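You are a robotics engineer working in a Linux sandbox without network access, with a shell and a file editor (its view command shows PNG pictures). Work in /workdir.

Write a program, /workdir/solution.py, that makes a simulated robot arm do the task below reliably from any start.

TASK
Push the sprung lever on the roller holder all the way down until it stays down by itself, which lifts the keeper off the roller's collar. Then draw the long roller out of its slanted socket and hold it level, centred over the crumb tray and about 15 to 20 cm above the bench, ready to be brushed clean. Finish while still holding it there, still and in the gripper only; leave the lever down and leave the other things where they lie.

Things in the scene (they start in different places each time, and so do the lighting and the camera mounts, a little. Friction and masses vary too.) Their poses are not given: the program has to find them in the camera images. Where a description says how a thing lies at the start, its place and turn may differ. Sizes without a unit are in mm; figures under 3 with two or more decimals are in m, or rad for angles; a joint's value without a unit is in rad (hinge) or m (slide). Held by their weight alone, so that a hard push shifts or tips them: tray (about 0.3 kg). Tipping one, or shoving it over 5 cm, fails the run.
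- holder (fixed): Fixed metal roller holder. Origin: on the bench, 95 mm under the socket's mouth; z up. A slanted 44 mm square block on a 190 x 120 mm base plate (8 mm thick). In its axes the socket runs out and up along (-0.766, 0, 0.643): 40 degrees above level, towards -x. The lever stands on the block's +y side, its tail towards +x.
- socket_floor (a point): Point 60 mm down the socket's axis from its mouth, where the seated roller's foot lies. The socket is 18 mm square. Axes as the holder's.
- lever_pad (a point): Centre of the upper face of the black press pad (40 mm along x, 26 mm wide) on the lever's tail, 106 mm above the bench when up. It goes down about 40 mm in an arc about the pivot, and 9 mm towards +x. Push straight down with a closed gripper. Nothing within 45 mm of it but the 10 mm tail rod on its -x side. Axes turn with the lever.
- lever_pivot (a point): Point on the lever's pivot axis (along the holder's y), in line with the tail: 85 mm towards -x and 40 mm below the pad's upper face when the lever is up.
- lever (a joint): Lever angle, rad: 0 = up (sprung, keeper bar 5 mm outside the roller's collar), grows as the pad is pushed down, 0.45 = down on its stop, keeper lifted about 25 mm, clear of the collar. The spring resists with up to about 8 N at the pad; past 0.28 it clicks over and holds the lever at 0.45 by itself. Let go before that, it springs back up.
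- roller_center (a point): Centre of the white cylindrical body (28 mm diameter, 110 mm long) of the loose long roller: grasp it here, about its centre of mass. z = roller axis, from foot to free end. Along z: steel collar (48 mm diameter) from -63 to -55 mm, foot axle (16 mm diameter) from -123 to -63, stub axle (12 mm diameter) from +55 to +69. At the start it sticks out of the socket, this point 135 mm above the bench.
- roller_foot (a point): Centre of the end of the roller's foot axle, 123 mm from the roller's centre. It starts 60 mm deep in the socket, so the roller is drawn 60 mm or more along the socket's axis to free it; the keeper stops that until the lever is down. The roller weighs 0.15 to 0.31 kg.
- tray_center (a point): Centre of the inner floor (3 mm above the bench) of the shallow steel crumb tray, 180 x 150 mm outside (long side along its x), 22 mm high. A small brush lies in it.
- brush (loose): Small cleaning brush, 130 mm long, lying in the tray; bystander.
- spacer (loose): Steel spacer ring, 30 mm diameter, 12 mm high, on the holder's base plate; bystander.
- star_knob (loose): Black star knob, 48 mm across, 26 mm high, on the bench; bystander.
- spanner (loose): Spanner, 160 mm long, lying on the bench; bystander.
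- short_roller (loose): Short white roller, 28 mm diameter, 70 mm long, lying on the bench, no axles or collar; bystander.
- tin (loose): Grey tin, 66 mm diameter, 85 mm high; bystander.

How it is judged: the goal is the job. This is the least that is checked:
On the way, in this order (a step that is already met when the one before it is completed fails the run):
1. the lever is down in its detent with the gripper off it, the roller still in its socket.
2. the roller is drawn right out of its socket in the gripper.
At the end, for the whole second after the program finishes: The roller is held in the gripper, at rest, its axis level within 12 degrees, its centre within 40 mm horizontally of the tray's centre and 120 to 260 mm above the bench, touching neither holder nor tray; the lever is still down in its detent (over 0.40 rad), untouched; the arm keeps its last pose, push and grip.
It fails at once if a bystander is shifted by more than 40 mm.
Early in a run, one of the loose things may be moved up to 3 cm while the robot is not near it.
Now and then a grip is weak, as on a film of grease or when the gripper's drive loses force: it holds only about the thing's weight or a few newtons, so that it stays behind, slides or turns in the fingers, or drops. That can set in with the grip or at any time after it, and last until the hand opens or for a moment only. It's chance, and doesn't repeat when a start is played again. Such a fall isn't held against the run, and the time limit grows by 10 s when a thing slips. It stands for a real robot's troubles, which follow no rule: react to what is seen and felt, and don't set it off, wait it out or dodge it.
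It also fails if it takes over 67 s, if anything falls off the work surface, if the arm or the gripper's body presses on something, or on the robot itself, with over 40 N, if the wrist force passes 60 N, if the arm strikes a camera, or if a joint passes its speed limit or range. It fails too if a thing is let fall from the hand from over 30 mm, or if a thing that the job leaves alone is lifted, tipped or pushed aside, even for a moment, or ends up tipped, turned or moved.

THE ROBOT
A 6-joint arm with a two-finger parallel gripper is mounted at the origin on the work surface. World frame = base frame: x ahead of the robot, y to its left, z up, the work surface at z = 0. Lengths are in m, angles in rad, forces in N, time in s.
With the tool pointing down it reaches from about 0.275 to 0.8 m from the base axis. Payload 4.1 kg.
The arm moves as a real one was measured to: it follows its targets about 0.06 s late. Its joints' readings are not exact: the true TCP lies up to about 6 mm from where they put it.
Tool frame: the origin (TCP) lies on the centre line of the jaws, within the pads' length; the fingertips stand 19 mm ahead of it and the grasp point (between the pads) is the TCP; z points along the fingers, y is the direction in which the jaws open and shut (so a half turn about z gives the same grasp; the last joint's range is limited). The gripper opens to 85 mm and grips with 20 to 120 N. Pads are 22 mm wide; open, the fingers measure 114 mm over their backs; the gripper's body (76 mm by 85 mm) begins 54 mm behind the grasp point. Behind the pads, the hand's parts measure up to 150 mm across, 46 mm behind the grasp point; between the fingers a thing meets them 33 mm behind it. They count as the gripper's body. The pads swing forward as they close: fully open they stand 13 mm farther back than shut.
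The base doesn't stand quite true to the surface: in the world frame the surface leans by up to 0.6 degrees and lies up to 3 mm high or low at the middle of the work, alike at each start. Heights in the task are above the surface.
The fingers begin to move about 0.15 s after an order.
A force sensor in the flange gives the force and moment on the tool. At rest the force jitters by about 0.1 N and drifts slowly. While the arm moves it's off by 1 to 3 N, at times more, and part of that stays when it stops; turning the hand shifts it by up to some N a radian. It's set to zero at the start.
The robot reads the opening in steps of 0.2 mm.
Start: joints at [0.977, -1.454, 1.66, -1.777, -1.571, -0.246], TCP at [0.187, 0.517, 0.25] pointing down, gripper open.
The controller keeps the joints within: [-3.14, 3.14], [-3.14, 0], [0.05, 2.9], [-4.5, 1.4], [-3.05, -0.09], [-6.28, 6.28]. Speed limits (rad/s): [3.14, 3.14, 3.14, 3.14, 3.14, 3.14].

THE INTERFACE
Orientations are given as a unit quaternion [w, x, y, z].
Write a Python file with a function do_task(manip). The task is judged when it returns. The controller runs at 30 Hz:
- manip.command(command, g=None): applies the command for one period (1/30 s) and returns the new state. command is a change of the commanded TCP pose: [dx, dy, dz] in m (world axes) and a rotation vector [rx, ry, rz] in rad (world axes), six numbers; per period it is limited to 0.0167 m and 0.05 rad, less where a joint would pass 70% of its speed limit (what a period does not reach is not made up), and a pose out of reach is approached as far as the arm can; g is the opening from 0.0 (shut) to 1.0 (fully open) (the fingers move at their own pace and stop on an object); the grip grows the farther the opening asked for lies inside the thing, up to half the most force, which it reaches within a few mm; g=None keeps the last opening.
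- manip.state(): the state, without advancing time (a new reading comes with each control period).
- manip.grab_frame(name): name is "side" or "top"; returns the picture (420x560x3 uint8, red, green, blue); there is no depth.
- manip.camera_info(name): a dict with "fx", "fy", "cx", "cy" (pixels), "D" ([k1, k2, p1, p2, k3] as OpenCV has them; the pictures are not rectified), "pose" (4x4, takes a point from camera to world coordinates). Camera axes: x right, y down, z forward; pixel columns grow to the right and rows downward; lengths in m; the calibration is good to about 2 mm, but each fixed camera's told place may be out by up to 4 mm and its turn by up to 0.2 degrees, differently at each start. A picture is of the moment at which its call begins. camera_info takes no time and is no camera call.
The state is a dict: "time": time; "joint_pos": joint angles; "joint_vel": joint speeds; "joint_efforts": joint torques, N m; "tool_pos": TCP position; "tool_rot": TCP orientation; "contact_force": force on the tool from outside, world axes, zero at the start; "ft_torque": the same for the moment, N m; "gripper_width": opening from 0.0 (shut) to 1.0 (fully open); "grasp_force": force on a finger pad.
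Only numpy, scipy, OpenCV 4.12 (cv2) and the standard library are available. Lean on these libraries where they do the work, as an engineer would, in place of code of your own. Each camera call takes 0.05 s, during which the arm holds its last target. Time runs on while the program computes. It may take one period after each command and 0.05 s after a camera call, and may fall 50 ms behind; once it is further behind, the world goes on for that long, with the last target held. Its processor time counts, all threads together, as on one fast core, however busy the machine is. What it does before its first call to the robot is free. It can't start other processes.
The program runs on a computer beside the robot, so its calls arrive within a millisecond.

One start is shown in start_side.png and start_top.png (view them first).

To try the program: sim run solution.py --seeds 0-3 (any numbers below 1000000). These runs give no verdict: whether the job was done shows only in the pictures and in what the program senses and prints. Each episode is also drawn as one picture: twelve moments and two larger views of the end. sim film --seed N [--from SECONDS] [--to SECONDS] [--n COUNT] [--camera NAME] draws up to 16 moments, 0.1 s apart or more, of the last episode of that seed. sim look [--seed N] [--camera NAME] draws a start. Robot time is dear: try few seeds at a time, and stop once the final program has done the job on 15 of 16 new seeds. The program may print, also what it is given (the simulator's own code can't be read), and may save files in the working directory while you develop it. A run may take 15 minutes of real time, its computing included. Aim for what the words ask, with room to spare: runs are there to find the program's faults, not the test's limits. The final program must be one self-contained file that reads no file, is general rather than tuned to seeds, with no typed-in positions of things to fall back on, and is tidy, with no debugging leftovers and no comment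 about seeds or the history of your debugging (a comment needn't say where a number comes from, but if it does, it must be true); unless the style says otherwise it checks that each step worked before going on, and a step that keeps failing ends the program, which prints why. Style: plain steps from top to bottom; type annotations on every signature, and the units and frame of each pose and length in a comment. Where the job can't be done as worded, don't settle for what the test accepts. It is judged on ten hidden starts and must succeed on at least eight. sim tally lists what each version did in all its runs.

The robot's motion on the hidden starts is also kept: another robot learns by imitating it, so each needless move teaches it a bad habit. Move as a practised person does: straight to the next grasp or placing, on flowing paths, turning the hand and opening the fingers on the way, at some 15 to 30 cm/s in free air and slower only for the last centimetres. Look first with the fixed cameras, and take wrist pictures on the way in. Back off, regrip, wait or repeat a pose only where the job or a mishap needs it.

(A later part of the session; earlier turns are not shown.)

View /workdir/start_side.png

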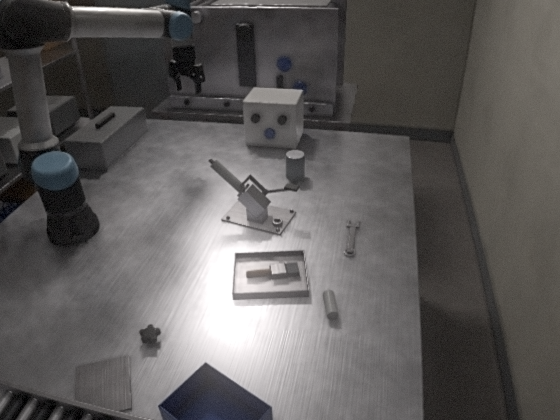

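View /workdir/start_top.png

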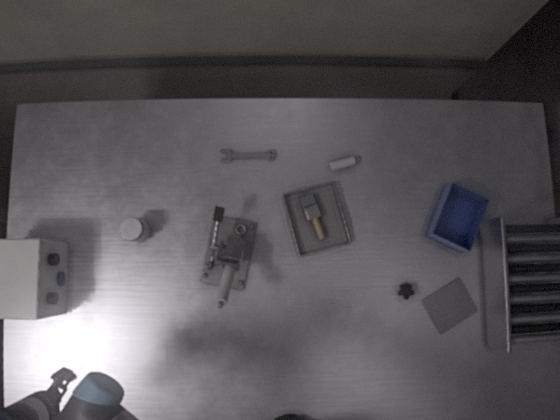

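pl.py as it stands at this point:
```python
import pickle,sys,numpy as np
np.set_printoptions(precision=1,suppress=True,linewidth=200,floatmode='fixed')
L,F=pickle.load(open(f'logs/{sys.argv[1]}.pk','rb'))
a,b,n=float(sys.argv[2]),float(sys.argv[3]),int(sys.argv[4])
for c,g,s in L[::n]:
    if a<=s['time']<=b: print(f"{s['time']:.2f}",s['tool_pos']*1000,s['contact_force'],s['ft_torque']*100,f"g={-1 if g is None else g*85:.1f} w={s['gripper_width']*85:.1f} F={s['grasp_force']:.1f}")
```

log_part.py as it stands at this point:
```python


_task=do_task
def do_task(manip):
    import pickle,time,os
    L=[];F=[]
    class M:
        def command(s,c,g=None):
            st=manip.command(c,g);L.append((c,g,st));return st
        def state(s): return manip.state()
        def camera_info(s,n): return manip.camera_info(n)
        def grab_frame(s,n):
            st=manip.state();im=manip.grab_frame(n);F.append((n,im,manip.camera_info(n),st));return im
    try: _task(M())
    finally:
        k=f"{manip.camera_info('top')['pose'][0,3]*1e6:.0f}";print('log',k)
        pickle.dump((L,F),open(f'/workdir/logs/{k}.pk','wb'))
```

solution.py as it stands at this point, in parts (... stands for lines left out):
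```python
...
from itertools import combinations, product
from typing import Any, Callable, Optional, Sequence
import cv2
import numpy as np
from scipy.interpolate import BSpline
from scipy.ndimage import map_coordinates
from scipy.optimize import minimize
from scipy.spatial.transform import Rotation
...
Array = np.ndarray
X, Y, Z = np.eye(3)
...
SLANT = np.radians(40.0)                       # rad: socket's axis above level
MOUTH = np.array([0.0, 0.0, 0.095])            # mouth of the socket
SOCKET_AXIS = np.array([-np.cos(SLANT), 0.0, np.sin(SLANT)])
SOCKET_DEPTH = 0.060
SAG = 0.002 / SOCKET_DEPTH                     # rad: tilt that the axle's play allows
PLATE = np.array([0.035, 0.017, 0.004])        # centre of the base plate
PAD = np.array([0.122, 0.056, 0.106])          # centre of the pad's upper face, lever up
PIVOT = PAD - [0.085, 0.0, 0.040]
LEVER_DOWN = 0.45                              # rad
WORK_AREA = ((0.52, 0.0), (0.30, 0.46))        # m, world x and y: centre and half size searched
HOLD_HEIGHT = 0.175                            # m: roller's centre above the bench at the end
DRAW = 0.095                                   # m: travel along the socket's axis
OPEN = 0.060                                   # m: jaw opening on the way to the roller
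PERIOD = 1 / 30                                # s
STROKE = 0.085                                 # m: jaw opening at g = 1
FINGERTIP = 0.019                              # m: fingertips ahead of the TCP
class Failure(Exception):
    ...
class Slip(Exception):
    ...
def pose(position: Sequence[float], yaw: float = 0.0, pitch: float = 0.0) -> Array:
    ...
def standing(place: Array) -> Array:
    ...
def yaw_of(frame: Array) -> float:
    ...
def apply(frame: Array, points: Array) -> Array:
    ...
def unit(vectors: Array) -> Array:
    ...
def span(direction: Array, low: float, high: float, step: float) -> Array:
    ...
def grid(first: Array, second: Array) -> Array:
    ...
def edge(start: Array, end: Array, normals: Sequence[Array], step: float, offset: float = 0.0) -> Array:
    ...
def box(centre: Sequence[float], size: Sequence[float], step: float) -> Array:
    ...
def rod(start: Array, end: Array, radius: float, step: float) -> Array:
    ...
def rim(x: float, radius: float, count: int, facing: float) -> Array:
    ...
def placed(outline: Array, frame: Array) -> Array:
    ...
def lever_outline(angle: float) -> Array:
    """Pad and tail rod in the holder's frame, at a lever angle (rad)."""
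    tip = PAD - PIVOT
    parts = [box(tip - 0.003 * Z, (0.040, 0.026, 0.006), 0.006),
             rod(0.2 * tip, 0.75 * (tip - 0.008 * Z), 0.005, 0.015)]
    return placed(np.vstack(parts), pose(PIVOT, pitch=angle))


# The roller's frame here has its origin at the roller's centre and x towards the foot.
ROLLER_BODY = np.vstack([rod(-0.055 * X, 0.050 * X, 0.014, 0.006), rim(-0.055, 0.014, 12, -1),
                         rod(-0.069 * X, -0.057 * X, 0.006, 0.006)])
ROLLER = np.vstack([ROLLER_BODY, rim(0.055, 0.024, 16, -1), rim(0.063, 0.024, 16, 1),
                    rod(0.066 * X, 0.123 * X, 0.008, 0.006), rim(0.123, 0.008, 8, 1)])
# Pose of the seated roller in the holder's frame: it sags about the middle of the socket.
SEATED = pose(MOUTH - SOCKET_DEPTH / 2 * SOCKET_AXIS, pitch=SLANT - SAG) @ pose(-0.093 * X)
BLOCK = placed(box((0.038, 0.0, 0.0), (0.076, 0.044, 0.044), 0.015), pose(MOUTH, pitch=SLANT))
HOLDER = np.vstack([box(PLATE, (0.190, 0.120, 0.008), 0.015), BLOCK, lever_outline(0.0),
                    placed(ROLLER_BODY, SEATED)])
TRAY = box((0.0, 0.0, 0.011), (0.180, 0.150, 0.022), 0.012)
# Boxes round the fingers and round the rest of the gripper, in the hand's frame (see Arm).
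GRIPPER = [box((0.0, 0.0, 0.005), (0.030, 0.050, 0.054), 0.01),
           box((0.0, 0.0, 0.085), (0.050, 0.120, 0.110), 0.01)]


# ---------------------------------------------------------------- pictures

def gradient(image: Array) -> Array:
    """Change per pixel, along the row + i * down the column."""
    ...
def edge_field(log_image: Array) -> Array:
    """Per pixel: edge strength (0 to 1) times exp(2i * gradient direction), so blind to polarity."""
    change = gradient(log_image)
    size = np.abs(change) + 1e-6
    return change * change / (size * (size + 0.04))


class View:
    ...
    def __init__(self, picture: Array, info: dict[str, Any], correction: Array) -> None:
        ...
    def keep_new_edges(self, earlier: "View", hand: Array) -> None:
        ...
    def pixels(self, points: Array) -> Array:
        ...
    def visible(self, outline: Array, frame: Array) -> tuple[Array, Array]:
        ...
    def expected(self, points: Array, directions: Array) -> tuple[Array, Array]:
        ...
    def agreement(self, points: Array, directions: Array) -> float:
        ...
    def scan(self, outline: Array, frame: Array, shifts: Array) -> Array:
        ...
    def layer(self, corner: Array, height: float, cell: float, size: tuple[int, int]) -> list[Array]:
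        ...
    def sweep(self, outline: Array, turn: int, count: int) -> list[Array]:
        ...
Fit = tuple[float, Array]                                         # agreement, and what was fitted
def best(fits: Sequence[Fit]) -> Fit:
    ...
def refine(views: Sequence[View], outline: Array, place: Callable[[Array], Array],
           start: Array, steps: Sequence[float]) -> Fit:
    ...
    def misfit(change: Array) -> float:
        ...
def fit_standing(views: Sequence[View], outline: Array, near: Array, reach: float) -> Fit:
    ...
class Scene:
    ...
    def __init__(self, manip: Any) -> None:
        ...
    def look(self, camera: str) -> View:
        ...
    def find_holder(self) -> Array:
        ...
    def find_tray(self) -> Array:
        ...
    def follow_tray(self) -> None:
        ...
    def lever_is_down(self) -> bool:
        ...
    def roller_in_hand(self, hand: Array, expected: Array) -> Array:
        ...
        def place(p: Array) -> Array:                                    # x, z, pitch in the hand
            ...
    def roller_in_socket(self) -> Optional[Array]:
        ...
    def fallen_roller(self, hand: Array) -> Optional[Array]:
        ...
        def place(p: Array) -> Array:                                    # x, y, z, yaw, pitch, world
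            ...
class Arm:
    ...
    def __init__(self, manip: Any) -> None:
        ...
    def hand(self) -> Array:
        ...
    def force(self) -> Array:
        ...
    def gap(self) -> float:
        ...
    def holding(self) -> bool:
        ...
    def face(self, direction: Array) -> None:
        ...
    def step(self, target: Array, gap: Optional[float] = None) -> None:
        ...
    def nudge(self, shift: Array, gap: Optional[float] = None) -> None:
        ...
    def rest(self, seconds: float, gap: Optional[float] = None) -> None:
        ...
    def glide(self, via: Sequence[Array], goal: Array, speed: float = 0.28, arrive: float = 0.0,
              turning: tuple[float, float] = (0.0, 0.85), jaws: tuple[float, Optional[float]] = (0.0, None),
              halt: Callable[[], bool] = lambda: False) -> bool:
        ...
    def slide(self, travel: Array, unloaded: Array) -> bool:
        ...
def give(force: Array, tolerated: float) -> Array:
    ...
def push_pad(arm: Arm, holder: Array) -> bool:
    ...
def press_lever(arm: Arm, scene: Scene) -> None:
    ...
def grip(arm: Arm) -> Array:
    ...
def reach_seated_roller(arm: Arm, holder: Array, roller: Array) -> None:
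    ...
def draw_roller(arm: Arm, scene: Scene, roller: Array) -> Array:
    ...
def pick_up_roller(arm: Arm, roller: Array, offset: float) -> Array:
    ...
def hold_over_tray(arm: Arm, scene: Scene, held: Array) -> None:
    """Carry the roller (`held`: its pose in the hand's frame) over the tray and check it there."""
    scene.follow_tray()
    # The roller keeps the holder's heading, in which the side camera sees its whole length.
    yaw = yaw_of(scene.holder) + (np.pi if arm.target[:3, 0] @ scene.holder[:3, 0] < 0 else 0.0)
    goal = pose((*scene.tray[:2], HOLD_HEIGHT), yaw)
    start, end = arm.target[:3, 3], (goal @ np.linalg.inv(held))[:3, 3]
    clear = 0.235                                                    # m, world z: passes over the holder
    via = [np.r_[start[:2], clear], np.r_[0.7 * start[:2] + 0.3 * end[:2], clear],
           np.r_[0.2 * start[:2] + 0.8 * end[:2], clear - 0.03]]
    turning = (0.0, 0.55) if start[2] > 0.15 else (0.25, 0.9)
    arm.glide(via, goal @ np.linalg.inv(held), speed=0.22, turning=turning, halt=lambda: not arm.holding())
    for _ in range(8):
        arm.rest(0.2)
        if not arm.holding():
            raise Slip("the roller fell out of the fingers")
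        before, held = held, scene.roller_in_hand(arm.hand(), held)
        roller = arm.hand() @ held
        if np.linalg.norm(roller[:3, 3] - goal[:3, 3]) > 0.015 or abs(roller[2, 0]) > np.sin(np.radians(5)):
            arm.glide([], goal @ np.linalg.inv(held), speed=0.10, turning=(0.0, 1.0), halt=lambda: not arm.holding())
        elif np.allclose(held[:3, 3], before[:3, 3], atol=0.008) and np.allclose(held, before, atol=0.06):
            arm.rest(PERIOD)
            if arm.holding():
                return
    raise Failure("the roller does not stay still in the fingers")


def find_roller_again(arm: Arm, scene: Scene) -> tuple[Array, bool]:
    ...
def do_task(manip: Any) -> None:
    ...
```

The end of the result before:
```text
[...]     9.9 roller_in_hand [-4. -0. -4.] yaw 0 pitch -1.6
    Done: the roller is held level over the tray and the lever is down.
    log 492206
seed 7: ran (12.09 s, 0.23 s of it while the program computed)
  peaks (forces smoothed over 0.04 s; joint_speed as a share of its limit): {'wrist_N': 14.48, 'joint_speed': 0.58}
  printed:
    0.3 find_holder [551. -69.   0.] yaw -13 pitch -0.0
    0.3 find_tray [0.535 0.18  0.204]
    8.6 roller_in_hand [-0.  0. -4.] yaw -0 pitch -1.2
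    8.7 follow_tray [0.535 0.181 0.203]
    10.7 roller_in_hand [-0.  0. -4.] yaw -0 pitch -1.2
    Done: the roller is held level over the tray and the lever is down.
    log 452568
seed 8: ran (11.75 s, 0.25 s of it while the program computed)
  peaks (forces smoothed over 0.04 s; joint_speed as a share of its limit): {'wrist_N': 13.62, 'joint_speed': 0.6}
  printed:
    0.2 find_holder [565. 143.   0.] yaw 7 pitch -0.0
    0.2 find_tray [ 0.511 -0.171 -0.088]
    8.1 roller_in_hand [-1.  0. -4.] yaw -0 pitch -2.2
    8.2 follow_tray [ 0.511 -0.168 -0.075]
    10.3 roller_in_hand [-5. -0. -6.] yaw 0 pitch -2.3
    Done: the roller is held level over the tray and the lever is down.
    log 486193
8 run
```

```bash
cd /workdir; cat > replay.py <<'E'
import pickle,sys,glob,importlib,numpy as np,cv2
from solution import *
np.set_printoptions(precision=3,suppress=True,linewidth=200)
class Fake:
    def __init__(s,F): s.F=F;s.i={'top':0,'side':1}
    def grab_frame(s,n): return s.F[s.i[n]][1]
    def camera_info(s,n): return s.F[s.i[n]][2]
def hand(st):
    h=pose(st['tool_pos']);h[:3,:3]=Rotation.from_quat(st['tool_rot'],scalar_first=True).as_matrix()@np.diag([1.,-1,-1]);return h
def draw(v,items,c,r=55,s=4):
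    im=np.exp(v.image);u=v.pixels(np.array([c]))[0];u0,v0=int(u.real)-r,int(u.imag)-r
    im=cv2.getRectSubPix(im,(2*r,2*r),(u0+r-.5,v0+r-.5));im=(im-im.min())/(im.max()-im.min())*255
    im=cv2.cvtColor(cv2.resize(im,None,fx=s,fy=s,interpolation=cv2.INTER_CUBIC).clip(0,255).astype(np.uint8),cv2.COLOR_GRAY2BGR)
    for (o,T),col in zip(items,[(0,0,255),(0,255,0)]):
        for p in v.pixels(v.visible(o,T)[0]): cv2.circle(im,(int((p.real-u0+.5)*s),int((p.imag-v0+.5)*s)),1,col,-1)
    return im
def sheet(ims,n=4,name='z'):
    ims=ims+[ims[0]*0]*(-len(ims)%n);cv2.imwrite(f'pics/{name}.png',np.vstack([np.hstack(ims[i:i+n]) for i in range(0,len(ims),n)]))
if __name__=='__main__':
    ims=[]
    for k in sys.argv[1:]:
        L,F=pickle.load(open(f'logs/{k}.pk','rb'));m=Fake(F);sc=Scene(m)
        for i in (2,len(F)-1):
            m.i['side']=i;h=hand(F[i][3]);held=sc.roller_in_hand(h,pose([0,1,0]))
            v=sc.look('side');v.keep_new_edges(sc.first['side'],h)
            print(k,(held[:3,3]*1000).round(),np.degrees(-np.arcsin(held[2,0])).round(1),round(v.agreement(*v.visible(ROLLER,h@held)),2),end=' | ')
            ims.append(draw(v,[(ROLLER,h@held)],(h@pose(.025*X))[:3,3]))
        f=np.array([s['contact_force'] for c,g,s in L]);t=np.array([s['time'] for c,g,s in L]);T=np.array([s['ft_torque'] for c,g,s in L])
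        gf=np.array([s['grasp_force'] for c,g,s in L]);i0=np.argmax(gf>45);j=np.linalg.norm(np.diff(T,axis=0),axis=1)
        c=t[1:]>F[2][3]['time']
        print('grip/draw F',np.linalg.norm(f[i0-15:i0+40]-f[i0-15],axis=1).max().round(1),'carry torque jump',j[c].max().round(2),'min grasp',gf[i0:].min().round())
    sheet(ims[:16])
E
python3 replay.py 455216 464882 478140 455848 464159 492206 452568 486193
```

View /workdir/pics/z.png

```text
455216 [2. 0. 2.] 1.1 0.37 | 455216 [ 5. -0. -0.] 0.8 0.2 | grip/draw F 3.4 carry torque jump 0.12 min grasp 55.0
464882 [   0. 1000.    0.] -0.0 0.0 | 464882 [   0. 1000.    0.] -0.0 0.0 | grip/draw F 3.8 carry torque jump 0.27 min grasp 51.0
478140 [ 2.  0. -5.] -1.3 0.3 | 478140 [ 1. -0. -5.] -0.6 0.31 | grip/draw F 9.3 carry torque jump 0.12 min grasp 58.0
455848 [   0. 1000.    0.] -0.0 0.0 | 455848 [   0. 1000.    0.] -0.0 0.0 | grip/draw F 6.3 carry torque jump 0.1 min grasp 56.0
464159 [-0.  0.  3.] 0.5 0.44 | 464159 [2. 0. 6.] -0.1 0.22 | grip/draw F 9.0 carry torque jump 0.13 min grasp 56.0
492206 [ 1.  0. -1.] -0.9 0.31 | 492206 [-5. -0. -2.] -0.4 0.17 | grip/draw F 6.8 carry torque jump 0.14 min grasp 55.0
452568 [-0.  0. -4.] -1.2 0.29 | 452568 [-4.  0. -3.] -1.4 0.15 | grip/draw F 6.3 carry torque jump 0.14 min grasp 57.0
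486193 [-1.  0. -4.] -2.2 0.28 | 486193 [-5.  0. -6.] -2.6 0.22 | grip/draw F 13.1 carry torque jump 0.15 min grasp 57.0
```

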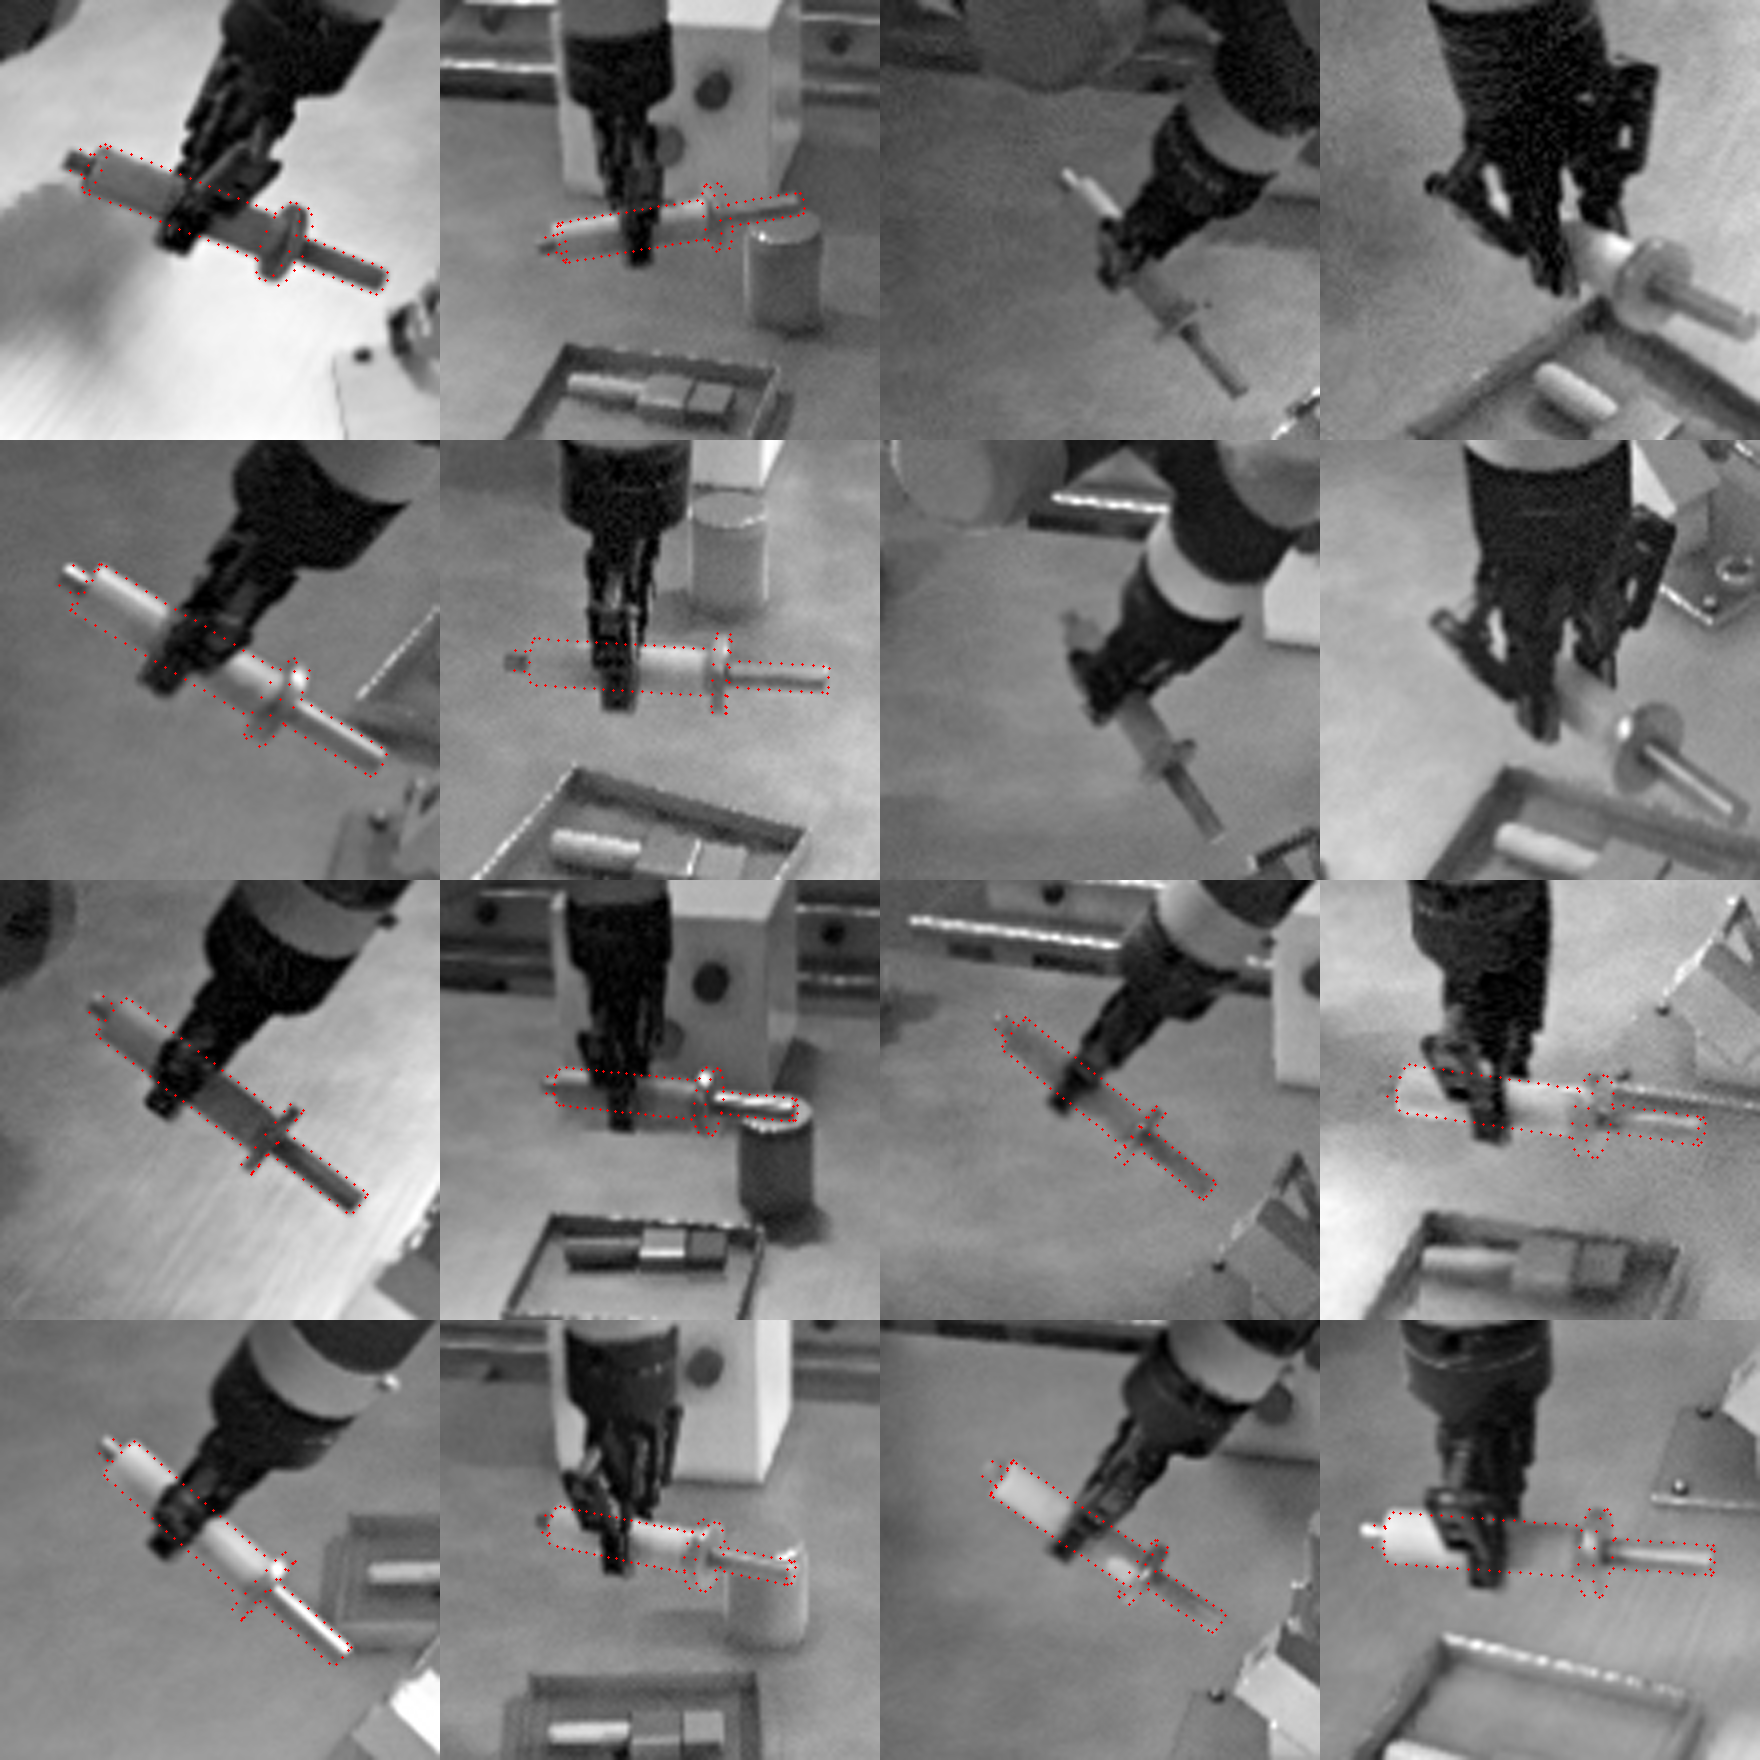

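```bash
cd /workdir; cat > margin.py <<'E'
from replay import *
import solution as S
S_=[]
for k in '455216 464882 478140 455848 464159 492206 452568 486193 470321'.split():
    L,F=pickle.load(open(f'logs/{k}.pk','rb'));m=Fake(F);sc=Scene(m);S_.append((F,m,sc))
def test(eps,GR,OUT,pw=1):
    S.GRIPPER=GR;R=[]
    for F,m,sc in S_:
        for i in (2,max(j for j in range(len(F)) if F[j][0]=='side')):
            m.i['side']=i;h=hand(F[i][3]);v=sc.look('side')
            g=gradient(v.image);a=np.abs(g)+1e-6;v.field=g*g/(a*(a+eps))
            v.keep_new_edges(sc.first['side'],h);tr=fa=0
            for pitch in np.arange(-60,61,3):
                t=pose(np.zeros(3),pitch=np.radians(pitch));sh=grid(span(t[:3,0],-.05,.064,.002),span(t[:3,2],-.024,.02,.002))
                s=v.scan(OUT,h@t,sh@h[:3,:3].T);near=(np.abs(sh[:,0])<.015)&(abs(pitch)<7)
                if near.any(): tr=max(tr,s[near].max())
                fa=max(fa,s[~near].max())
            R.append((tr,fa))
    R=np.array(R);print(eps,'true',R[:,0].round(2),'\n    ratio',(R[:,0]/R[:,1]).round(2))
G=S.GRIPPER
for e in(.04,.02,.01): test(e,G,ROLLER)
G2=[box((0,0,.005),(.028,.046,.05),.01),box((0,0,.042),(.04,.13,.035),.01),box((0,0,.1),(.08,.09,.09),.01)]
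test(.02,G2,ROLLER)
R2=np.vstack([rod(-0.055 * X, 0.050 * X, 0.014, 0.008), rim(-0.055, 0.014, 20, -1),rod(-0.069 * X, -0.057 * X, 0.006, 0.004),rim(-.069,.006,8,-1), rim(0.055, 0.024, 24, -1), rim(0.063, 0.024, 24, 1),rod(0.066 * X, 0.123 * X, 0.008, 0.005), rim(0.123, 0.008, 12, 1)])
test(.02,G,R2);test(.02,G2,R2)
E
python3 margin.py
```

```text
0.04 true [0.36 0.18 0.11 0.08 0.24 0.29 0.1  0.09 0.41 0.22 0.28 0.16 0.27 0.14 0.27 0.22 0.36 0.23] 
    ratio [1.81 1.3  0.83 0.8  1.28 1.95 0.98 0.81 1.87 1.42 1.69 1.45 1.64 1.34 1.44 1.87 1.58 1.32]
0.02 true [0.39 0.21 0.13 0.1  0.28 0.34 0.12 0.11 0.45 0.24 0.33 0.19 0.31 0.18 0.33 0.28 0.39 0.26] 
    ratio [1.76 1.26 0.88 0.84 1.3  1.87 0.99 0.87 1.83 1.37 1.67 1.41 1.6  1.33 1.44 1.83 1.56 1.32]
0.01 true [0.41 0.23 0.14 0.12 0.31 0.37 0.14 0.13 0.47 0.26 0.37 0.21 0.34 0.2  0.37 0.32 0.41 0.27] 
    ratio [1.72 1.17 0.92 0.87 1.3  1.8  0.96 0.93 1.8  1.32 1.64 1.33 1.57 1.31 1.44 1.79 1.54 1.32]
0.02 true [0.4  0.22 0.13 0.1  0.3  0.35 0.12 0.12 0.42 0.23 0.33 0.19 0.27 0.17 0.33 0.27 0.36 0.26] 
    ratio [1.84 1.22 0.88 0.78 1.36 1.76 1.03 0.9  1.64 1.31 1.62 1.36 1.38 1.32 1.44 1.76 1.48 1.34]
0.02 true [0.36 0.16 0.12 0.1  0.28 0.34 0.11 0.11 0.43 0.23 0.3  0.17 0.3  0.19 0.31 0.27 0.41 0.28] 
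    ratio [1.55 1.28 0.91 1.03 1.53 1.87 1.16 1.05 1.74 1.57 1.69 1.43 1.54 1.61 1.42 1.9  1.64 1.49]
0.02 true [0.38 0.17 0.11 0.1  0.28 0.35 0.1  0.13 0.41 0.23 0.3  0.16 0.28 0.2  0.32 0.27 0.39 0.28] 
    ratio [1.63 1.24 0.88 1.04 1.56 1.79 1.15 1.21 1.72 1.48 1.67 1.49 1.41 1.68 1.44 1.85 1.57 1.47]
```

```bash
cd /workdir; python3 - <<'E'
s=open('solution.py').read()
def rep(a,b):
    global s
    assert s.count(a)==1,a
    s=s.replace(a,b)
rep("""0.014, 0.006), rim(-0.055, 0.014, 12, -1),
                         rod(-0.069 * X, -0.057 * X, 0.006, 0.006)])""","""0.014, 0.007), rim(-0.055, 0.014, 16, -1),
                         rod(-0.069 * X, -0.057 * X, 0.006, 0.004)])""")
rep("""rim(0.055, 0.024, 16, -1), rim(0.063, 0.024, 16, 1),
                    rod(0.066 * X, 0.123 * X, 0.008, 0.006), rim(0.123, 0.008, 8, 1)])""","""rim(0.055, 0.024, 24, -1), rim(0.063, 0.024, 24, 1),
                    rod(0.066 * X, 0.123 * X, 0.008, 0.005), rim(0.123, 0.008, 12, 1)])""")
rep("(size + 0.04)","(size + 0.03)")
rep("""GRIPPER = [box((0.0, 0.0, 0.005), (0.030, 0.050, 0.054), 0.01),
           box((0.0, 0.0, 0.085), (0.050, 0.120, 0.110), 0.01)]""","""GRIPPER = [box((0.0, 0.0, 0.005), (0.028, 0.046, 0.050), 0.01),
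           box((0.0, 0.0, 0.042), (0.040, 0.130, 0.035), 0.01),
           box((0.0, 0.0, 0.100), (0.080, 0.090, 0.090), 0.01)]""")
rep("# Boxes round the fingers and round the rest of the gripper, in the hand's frame (see Arm).","# Boxes round the gripper's pads, links and body, in the hand's frame (m; see Arm).")
rep("""    # The roller keeps the holder's heading, in which the side camera sees its whole length.
    yaw = yaw_of(scene.holder) + (np.pi if arm.target[:3, 0] @ scene.holder[:3, 0] < 0 else 0.0)
    goal = pose((*scene.tray[:2], HOLD_HEIGHT), yaw)
""","""    # Change the roller's heading no more than it takes to show the side camera its whole length.
    sight = scene.tray[:2] - scene.first["side"].eye[:2]
    yaw = yaw_of(arm.target)
    askew = (yaw - np.arctan2(sight[1], sight[0])) % np.pi - np.pi / 2
    goal = pose((*scene.tray[:2], HOLD_HEIGHT), yaw - askew + np.clip(askew, -0.35, 0.35))
""")
rep("np.radians(5)):\n            arm.glide","np.radians(6)):\n            arm.glide")
open('solution.py','w').write(s)
E
cat > inject_part.py <<'E'


_task0=do_task
def do_task(manip):
    key=f"{manip.camera_info('top')['pose'][0,3]*1e6:.0f}"
    delay,dur,gap=PLAN.get(key,(99,0,0));print('INJECT',delay,dur,gap)
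    class M:
        t0=None;over=False;g=1
        def command(s,c,g=None):
            st=manip.state()
            if g is not None: s.g=g
            if s.t0 is None and st['grasp_force']>30: s.t0=st['time']
            if s.t0 is not None and (s.g>.5 or st['time']>s.t0+delay+dur): s.over=True
            weak=s.t0 is not None and not s.over and st['time']>=s.t0+delay
            return manip.command(c,gap/85 if weak else s.g)
        def __getattr__(s,n): return getattr(manip,n)
    _task0(M())
E
mk(){ (cat solution.py trace_part.py; echo "PLAN=$1"; cat inject_part.py log_part.py) > dev.py; }
mk "{'455216':(0,1.2,30),'464882':(0,.75,30),'478140':(1.5,.4,36),'455848':(2.6,.4,36),'464159':(3.2,.4,36),'492206':(3.6,.4,36)}"; sim run dev.py --seeds 1-6
```

```text
seed 1: ran (16.12 s, 0.35 s of it while the program computed)
  peaks (forces smoothed over 0.04 s; joint_speed as a share of its limit): {'wrist_N': 14.81, 'joint_speed': 0.48}
  printed:
    INJECT 0 1.2 30
    0.3 find_holder [465. -71.   0.] yaw 29 pitch -0.0
    0.3 find_tray [ 0.522  0.246 -0.036]
    8.1 roller_in_hand [0. 0. 0.] yaw 0 pitch -0.0
    8.2 follow_tray [ 0.523  0.243 -0.043]
    Trying again: the roller fell out of the fingers.
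    8.9 roller_in_socket [419. -97. 134.] yaw 29 pitch 38.1
    12.0 roller_in_hand [ 4. -0.  2.] yaw 0 pitch 1.1
    12.1 follow_tray [ 0.523  0.243 -0.043]
    14.7 roller_in_hand [ 9.  0. -1.] yaw -0 pitch -0.2
    Done: the roller is held level over the tray and the lever is down.
    log 455216
seed 2: ran (15.69 s, 0.31 s of it while the program computed)
  peaks (forces smoothed over 0.04 s; joint_speed as a share of its limit): {'wrist_N': 13.04, 'joint_speed': 0.55}
  printed:
    INJECT 0 0.75 30
    0.3 find_holder [554. 106.   0.] yaw -22 pitch -0.0
    0.4 find_tray [ 0.481 -0.238 -0.462]
    Trying again: the roller slid out of the fingers at the socket.
    8.5 roller_in_socket [507. 125. 132.] yaw -22 pitch 38.1
    11.6 roller_in_hand [0. 0. 0.] yaw 0 pitch -0.0
    11.7 follow_tray [ 0.483 -0.239 -0.483]
    14.3 roller_in_hand [-5. -0. -6.] yaw 0 pitch 0.1
    Done: the roller is held level over the tray and the lever is down.
    log 464882
seed 3: ran (20.27 s, 0.97 s of it while the program computed)
  peaks (forces smoothed over 0.04 s; joint_speed as a share of its limit): {'wrist_N': 14.57, 'joint_speed': 0.56}
  printed:
    INJECT 1.5 0.4 36
    0.3 find_holder [ 585. -174.    0.] yaw 9 pitch -0.0
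    0.3 find_tray [ 0.587  0.038 -0.199]
    8.9 roller_in_hand [ 2.  0. -5.] yaw 0 pitch -1.5
    9.0 follow_tray [ 0.573  0.024 -0.217]
    Trying again: the roller fell out of the fingers.
    9.9 roller_in_socket None
    11.6 fallen_roller [ 453. -197.   18.] yaw 15 pitch -4.3
    12.1 fallen_roller [ 452. -197.   18.] yaw 15 pitch -4.0
    15.7 follow_tray [ 0.577  0.024 -0.216]
    18.3 roller_in_hand [  1.  -0. -13.] yaw 0 pitch 7.0
    18.8 roller_in_hand [  1.  -0. -13.] yaw 0 pitch 7.0
    Done: the roller is held level over the tray and the lever is down.
    log 478140
seed 4: ran (20.28 s, 0.93 s of it while the program computed)
  peaks (forces smoothed over 0.04 s; joint_speed as a share of its limit): {'wrist_N': 14.28, 'joint_speed': 0.53}
  printed:
    INJECT 2.6 0.4 36
    0.3 find_holder [508.  83.   0.] yaw -30 pitch -0.0
    0.3 find_tray [ 0.601 -0.266 -0.107]
    8.3 roller_in_hand [0. 0. 0.] yaw 0 pitch -0.0
    8.4 follow_tray [ 0.6   -0.267 -0.109]
    Trying again: the roller fell out of the fingers.
    10.4 roller_in_socket None
    12.4 fallen_roller [ 484. -155.   18.] yaw -5 pitch -5.3
    12.8 fallen_roller [ 484. -155.   18.] yaw -5 pitch -5.5
    16.6 follow_tray [ 0.594 -0.265 -0.087]
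    18.9 roller_in_hand [  0.   0. -10.] yaw 0 pitch -0.7
    Done: the roller is held level over the tray and the lever is down.
    log 455848
seed 5: ran (20.19 s, 0.88 s of it while the program computed)
  peaks (forces smoothed over 0.04 s; joint_speed as a share of its limit): {'wrist_N': 25.83, 'joint_speed': 0.56}
  printed:
    INJECT 3.2 0.4 36
    0.2 find_holder [458. -80.   0.] yaw -4 pitch -0.0
    0.3 find_tray [0.506 0.286 0.035]
    8.3 roller_in_hand [0. 0. 0.] yaw 0 pitch -0.0
    8.4 follow_tray [0.507 0.284 0.042]
    Trying again: the roller fell out of the fingers.
    11.0 roller_in_socket None
    12.8 fallen_roller [504. 293.  29.] yaw -6 pitch -5.3
    13.3 fallen_roller [504. 293.  29.] yaw -6 pitch -5.6
    17.1 follow_tray [0.507 0.285 0.033]
    18.8 roller_in_hand [ -5.  -0. -20.] yaw -0 pitch 0.2
    Done: the roller is held level over the tray and the lever is down.
    log 464159
seed 6: ran (11.51 s, 0.31 s of it while the program computed)
  peaks (forces smoothed over 0.04 s; joint_speed as a share of its limit): {'wrist_N': 14.1, 'joint_speed': 0.56}
  printed:
    INJECT 3.6 0.4 36
    0.3 find_holder [460. 207.   0.] yaw 2 pitch -0.0
    0.3 find_tray [ 0.455 -0.097  0.074]
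    7.7 roller_in_hand [0. 0. 0.] yaw 0 pitch -0.0
    7.8 follow_tray [ 0.454 -0.098  0.059]
    10.1 roller_in_hand [-5. -0. -3.] yaw -0 pitch -0.4
    Done: the roller is held level over the tray and the lever is down.
    log 492206
seed 1 drawn, picture: /workdir/pics/film_32_1.png
seed 2 drawn, picture: /workdir/pics/film_32_2.png
seed 3 drawn, picture: /workdir/pics/film_32_3.png
seed 4 drawn, picture: /workdir/pics/film_32_4.png
seed 5 drawn, picture: /workdir/pics/film_32_5.png
seed 6 drawn, picture: /workdir/pics/film_32_6.png
6 run
```

View /workdir/pics/film_32_5.png

```bash
cd /workdir; python3 pl.py 464159 15.4 17.4 2; echo;  python3 pl.py 478140 14.2 16.6 2; sim tally; python3 - <<'E'
from replay import *
ims=[]
for k in '478140 455848 464159 464882'.split():
    L,F=pickle.load(open(f'logs/{k}.pk','rb'));m=Fake(F);sc=Scene(m)
    m.i['side']=i=len(F)-1;h=hand(F[i][3]);held=sc.roller_in_hand(h,pose([0,1,0]))
    ims.append(draw(sc.look('side'),[(ROLLER,h@held)],(h@pose(.025*X))[:3,3]))
sheet(ims)
E
```

View /workdir/pics/z.png

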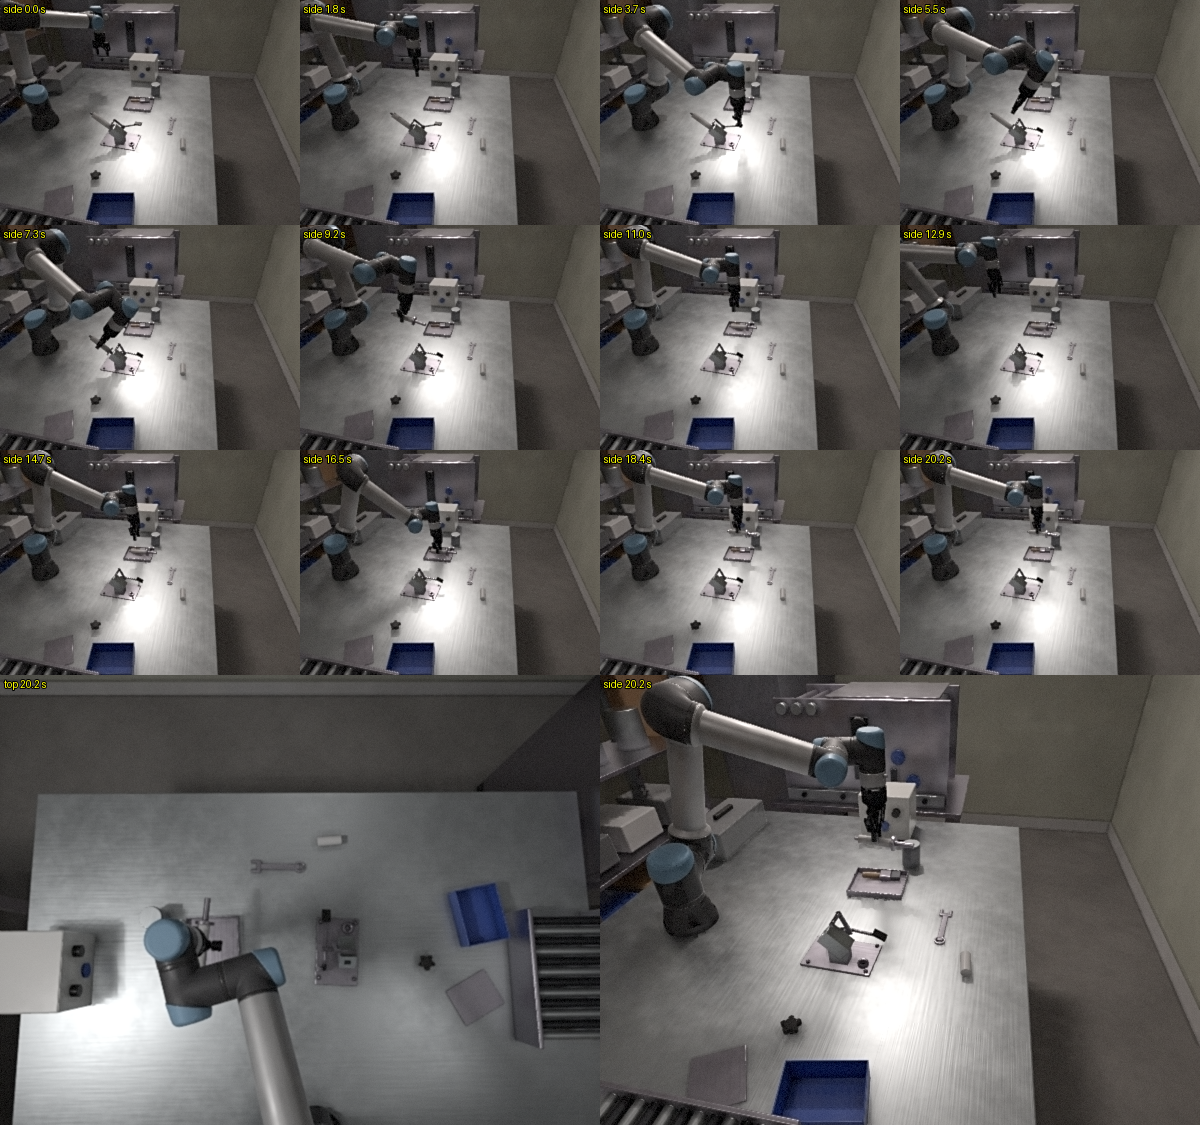

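```text
15.46 [500.9 292.9  61.5] [ 2.5 -1.1  0.4] [-6.2 -0.5 -7.8] g=50.0 w=50.0 F=0.0
15.53 [501.1 292.9  58.8] [ 2.2 -0.8  0.0] [-4.2 -1.0 -9.7] g=50.0 w=50.0 F=0.0
15.59 [501.4 292.9  56.2] [ 2.4 -1.2  0.1] [-5.8 -0.2 -6.9] g=50.0 w=50.0 F=0.0
15.66 [501.6 292.9  53.6] [ 2.8 -1.7  0.2] [-4.3 -2.1 -9.2] g=50.0 w=50.0 F=0.0
15.72 [501.9 292.9  50.9] [ 2.6 -1.2  0.1] [-2.0 -0.0 -8.2] g=50.0 w=50.0 F=0.0
15.79 [502.1 292.8  48.3] [ 2.7 -1.1  0.1] [-1.7 -0.4 -8.1] g=50.0 w=50.0 F=0.0
15.86 [502.4 292.8  45.6] [ 2.9 -1.4  0.3] [-2.0 -1.0 -7.2] g=50.0 w=50.0 F=0.0
15.93 [502.6 292.8  43.0] [ 2.0 -1.2  0.6] [-5.5  2.2 -7.5] g=50.0 w=50.0 F=0.0
15.99 [503.2 292.9  40.7] [-3.0 -2.9 25.8] [26.6 82.6  3.7] g=50.0 w=50.0 F=12.8
16.06 [504.1 293.3  40.8] [-1.6 -2.5 22.1] [24.5 57.6  1.5] g=50.0 w=50.0 F=11.1
16.12 [503.3 293.0  42.2] [ 2.6 -1.6 -0.2] [-7.8  4.6 -7.1] g=50.0 w=50.0 F=0.0
16.19 [502.9 293.0  44.4] [ 2.6 -1.3  0.4] [-5.2 -1.4 -7.8] g=46.0 w=50.0 F=0.0
16.26 [502.9 293.0  44.9] [ 3.0 -1.3 -0.1] [-6.0 -0.4 -7.9] g=46.0 w=50.0 F=0.0
16.32 [502.8 293.0  44.8] [ 2.9 -1.4 -0.2] [-6.9 -1.5 -7.6] g=44.5 w=48.7 F=0.0
16.39 [502.8 293.0  44.8] [ 2.9 -1.2 -0.1] [-6.6 -4.1 -9.3] g=41.5 w=46.1 F=0.0
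16.46 [502.8 293.0  44.7] [ 2.9 -1.2 -0.2] [-6.3 -2.1 -9.5] g=38.5 w=45.1 F=0.0
16.52 [502.8 293.0  44.7] [ 3.0 -1.3 -0.0] [-5.9 -2.6 -7.1] g=35.5 w=42.0 F=0.0
16.59 [502.8 293.0  44.7] [ 2.9 -1.3 -0.3] [-6.8 -0.7 -9.3] g=32.5 w=39.1 F=0.0
16.66 [502.8 293.0  44.7] [ 2.8 -1.3 -0.0] [-5.6 -2.7 -8.6] g=29.5 w=36.0 F=0.0
16.73 [502.8 293.0  44.7] [ 3.0 -1.3 -0.0] [-4.2 -1.7 -7.5] g=26.5 w=33.1 F=0.0
16.79 [502.8 293.0  44.8] [ 3.1 -1.3  0.3] [-7.0 -2.8 -8.0] g=23.5 w=30.0 F=0.0
16.86 [502.8 293.0  44.7] [ 2.7 -2.2  0.7] [-14.8  -2.2  -8.0] g=20.5 w=27.1 F=3.7
16.93 [502.9 293.0  44.9] [ 1.6 -1.7  5.2] [-17.0  21.6  -8.8] g=17.5 w=24.8 F=42.4
16.99 [503.0 293.0  45.1] [ 1.7 -1.6  4.3] [-16.5  16.7  -9.0] g=15.0 w=24.0 F=58.4
17.16 [502.9 293.0  45.4] [ 3.3 -1.3 -1.8] [-3.3  0.5 -9.6] g=15.0 w=23.8 F=58.3
17.23 [502.5 292.8  47.7] [ 3.0 -1.2 -3.0] [-3.9  7.5 -9.2] g=15.0 w=23.8 F=58.3
17.29 [502.4 292.9  53.0] [ 2.8 -1.3 -1.9] [-1.2  9.2 -8.2] g=15.0 w=23.8 F=58.3
17.36 [502.4 292.8  61.0] [ 2.3 -1.3 -1.8] [-4.3  5.5 -7.8] g=15.0 w=23.8 F=58.3

14.23 [ 450.6 -197.2   50.6] [ 0.4 -1.4 -0.3] [-4.7  9.9  1.3] g=50.0 w=50.0 F=0.0
14.30 [ 450.8 -197.1   47.9] [ 0.5 -1.1 -0.1] [-5.5 12.0 -0.4] g=50.0 w=50.0 F=0.0
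14.37 [ 450.9 -197.1   45.3] [ 0.6 -1.4  0.1] [-3.9 11.1 -1.7] g=50.0 w=50.0 F=0.0
14.43 [ 451.1 -197.0   42.6] [ 0.7 -1.0  0.0] [-3.2 11.2 -1.4] g=50.0 w=50.0 F=0.0
14.50 [ 451.3 -197.0   40.0] [ 0.1 -0.9 -0.2] [-3.6 11.0 -0.3] g=50.0 w=50.0 F=0.0
14.57 [ 451.5 -196.9   37.4] [ 0.2 -1.5 -0.1] [-3.7 10.3 -2.7] g=50.0 w=50.0 F=0.0
14.63 [ 451.7 -196.9   34.7] [-0.1 -1.4 -0.2] [-5.0 11.2 -0.1] g=50.0 w=50.0 F=0.0
14.70 [ 451.9 -196.8   32.1] [-0.1 -0.9  0.0] [-3.3 10.1 -1.4] g=50.0 w=50.0 F=0.0
14.77 [ 452.0 -196.8   29.4] [-0.1 -1.3 -0.3] [-3.7 12.1 -0.3] g=50.0 w=50.0 F=0.0
14.83 [ 452.2 -196.7   26.8] [-0.2 -1.8 -0.0] [-3.2 10.8 -3.0] g=50.0 w=50.0 F=0.0
14.90 [ 452.2 -196.6   25.1] [-0.1 -1.4 -0.8] [-4.7 12.2 -0.8] g=46.0 w=50.0 F=0.0
14.97 [ 452.3 -196.6   24.9] [ 0.0 -1.1 -0.1] [-2.9  9.4 -1.6] g=46.0 w=50.0 F=0.0
15.03 [ 452.3 -196.7   25.0] [ 0.1 -1.3 -0.4] [-5.9 10.4 -0.2] g=44.5 w=48.7 F=0.0
15.10 [ 452.3 -196.7   25.0] [ 0.0 -1.5 -0.0] [-5.4 13.3 -0.1] g=41.5 w=46.1 F=0.0
15.17 [ 452.3 -196.7   25.0] [ 0.1 -1.2 -0.2] [-4.1 11.2 -2.3] g=38.5 w=45.1 F=0.0
15.23 [ 452.3 -196.7   25.0] [ 0.1 -1.5 -0.4] [-5.1 11.3 -1.9] g=35.5 w=42.0 F=0.0
15.30 [ 452.3 -196.7   25.0] [ 0.1 -1.3 -0.1] [-3.7 11.5 -1.5] g=32.5 w=39.1 F=0.0
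15.37 [ 452.3 -196.7   25.0] [ 0.2 -1.4  0.0] [-5.0 11.5 -1.2] g=29.5 w=36.0 F=0.0
15.43 [ 452.3 -196.7   25.0] [ 0.3 -1.4 -0.2] [-5.4 10.6 -2.1] g=26.5 w=33.1 F=0.0
15.50 [ 452.3 -196.7   25.0] [ 0.2 -1.2 -0.2] [-3.8 11.4  0.4] g=23.5 w=30.0 F=0.0
15.57 [ 452.3 -196.7   25.0] [-0.2 -0.5  1.8] [11.8 21.2 -3.0] g=20.5 w=27.3 F=15.1
15.63 [ 452.4 -196.9   25.2] [-0.2 -1.2  3.7] [ 1.3 17.9 -0.1] g=15.0 w=26.0 F=59.3
15.80 [ 452.3 -196.8   25.6] [ 0.5 -1.5 -3.3] [-4.6 17.6 -1.8] g=15.0 w=26.0 F=59.0
15.87 [ 452.1 -196.5   28.0] [ 0.2 -1.4 -4.4] [-6.7 24.2 -1.2] g=15.0 w=26.0 F=59.1
15.93 [ 452.0 -196.5   33.3] [ 0.4 -1.6 -3.8] [-6.0 20.5 -1.5] g=15.0 w=26.0 F=59.1
16.00 [ 452.1 -196.4   41.3] [ 0.9 -1.5 -4.6] [-7.1 22.7 -2.2] g=15.0 w=26.0 F=59.1
16.07 [ 452.2 -196.3   52.1] [-1.0 -1.5 -5.5] [-6.3 20.9 -1.1] g=15.0 w=26.0 F=59.1
16.13 [ 452.3 -196.1   65.4] [ 0.2 -1.5 -4.1] [-8.6 22.6 -1.8] g=15.0 w=26.0 F=59.1
16.20 [ 452.1 -195.6   79.7] [-3.6 -1.9 -8.3] [-47.5 195.0   0.7] g=15.0 w=26.0 F=59.4
16.27 [ 452.2 -195.0   94.3] [-9.5 -3.1 -4.0] [-54.0 291.5   7.7] g=15.0 w=26.0 F=59.7
16.33 [ 453.5 -194.3  109.4] [ 1.0 -1.9 -2.8] [-9.1 16.9 -2.3] g=15.0 w=26.0 F=59.7
16.40 [ 454.3 -193.1  124.2] [-0.8 -2.0 -2.9] [-8.3 20.2 -3.4] g=15.0 w=26.0 F=59.7
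16.47 [ 455.1 -191.7  138.8] [ 0.1 -1.6 -3.6] [-8.0 19.4 -2.0] g=15.0 w=26.0 F=59.7
16.53 [ 456.1 -189.8  153.3] [ 0.1 -1.7 -3.3] [-8.3 20.0 -0.5] g=15.0 w=26.0 F=59.7
16.60 [ 457.5 -187.4  167.7] [-0.4 -1.1 -2.9] [-11.2  20.6  -1.0] g=15.0 w=26.0 F=59.7
version 1, cap.py: 2 runs, on seeds 0-1; peak wrist force 0 N, highest fall 0 mm, largest shift of a thing to be left alone 0 mm
version 2, cap.py: 14 runs, on seeds 2-15; peak wrist force 0 N, highest fall 0 mm, largest shift of a thing to be left alone 0 mm
version 3, dev.py: 2 runs, on seeds 0-1; peak wrist force 16 N, highest fall 0 mm, largest shift of a thing to be left alone 0 mm
version 4, dev.py: 8 runs, on seeds 1-8; peak wrist force 16 N, highest fall 0 mm, largest shift of a thing to be left alone 0 mm
version 5, dev.py: 6 runs, on seeds 1-6; peak wrist force 26 N, highest fall 170 mm, largest shift of a thing to be left alone 11 mm
The program as it stands hasn't run.
```

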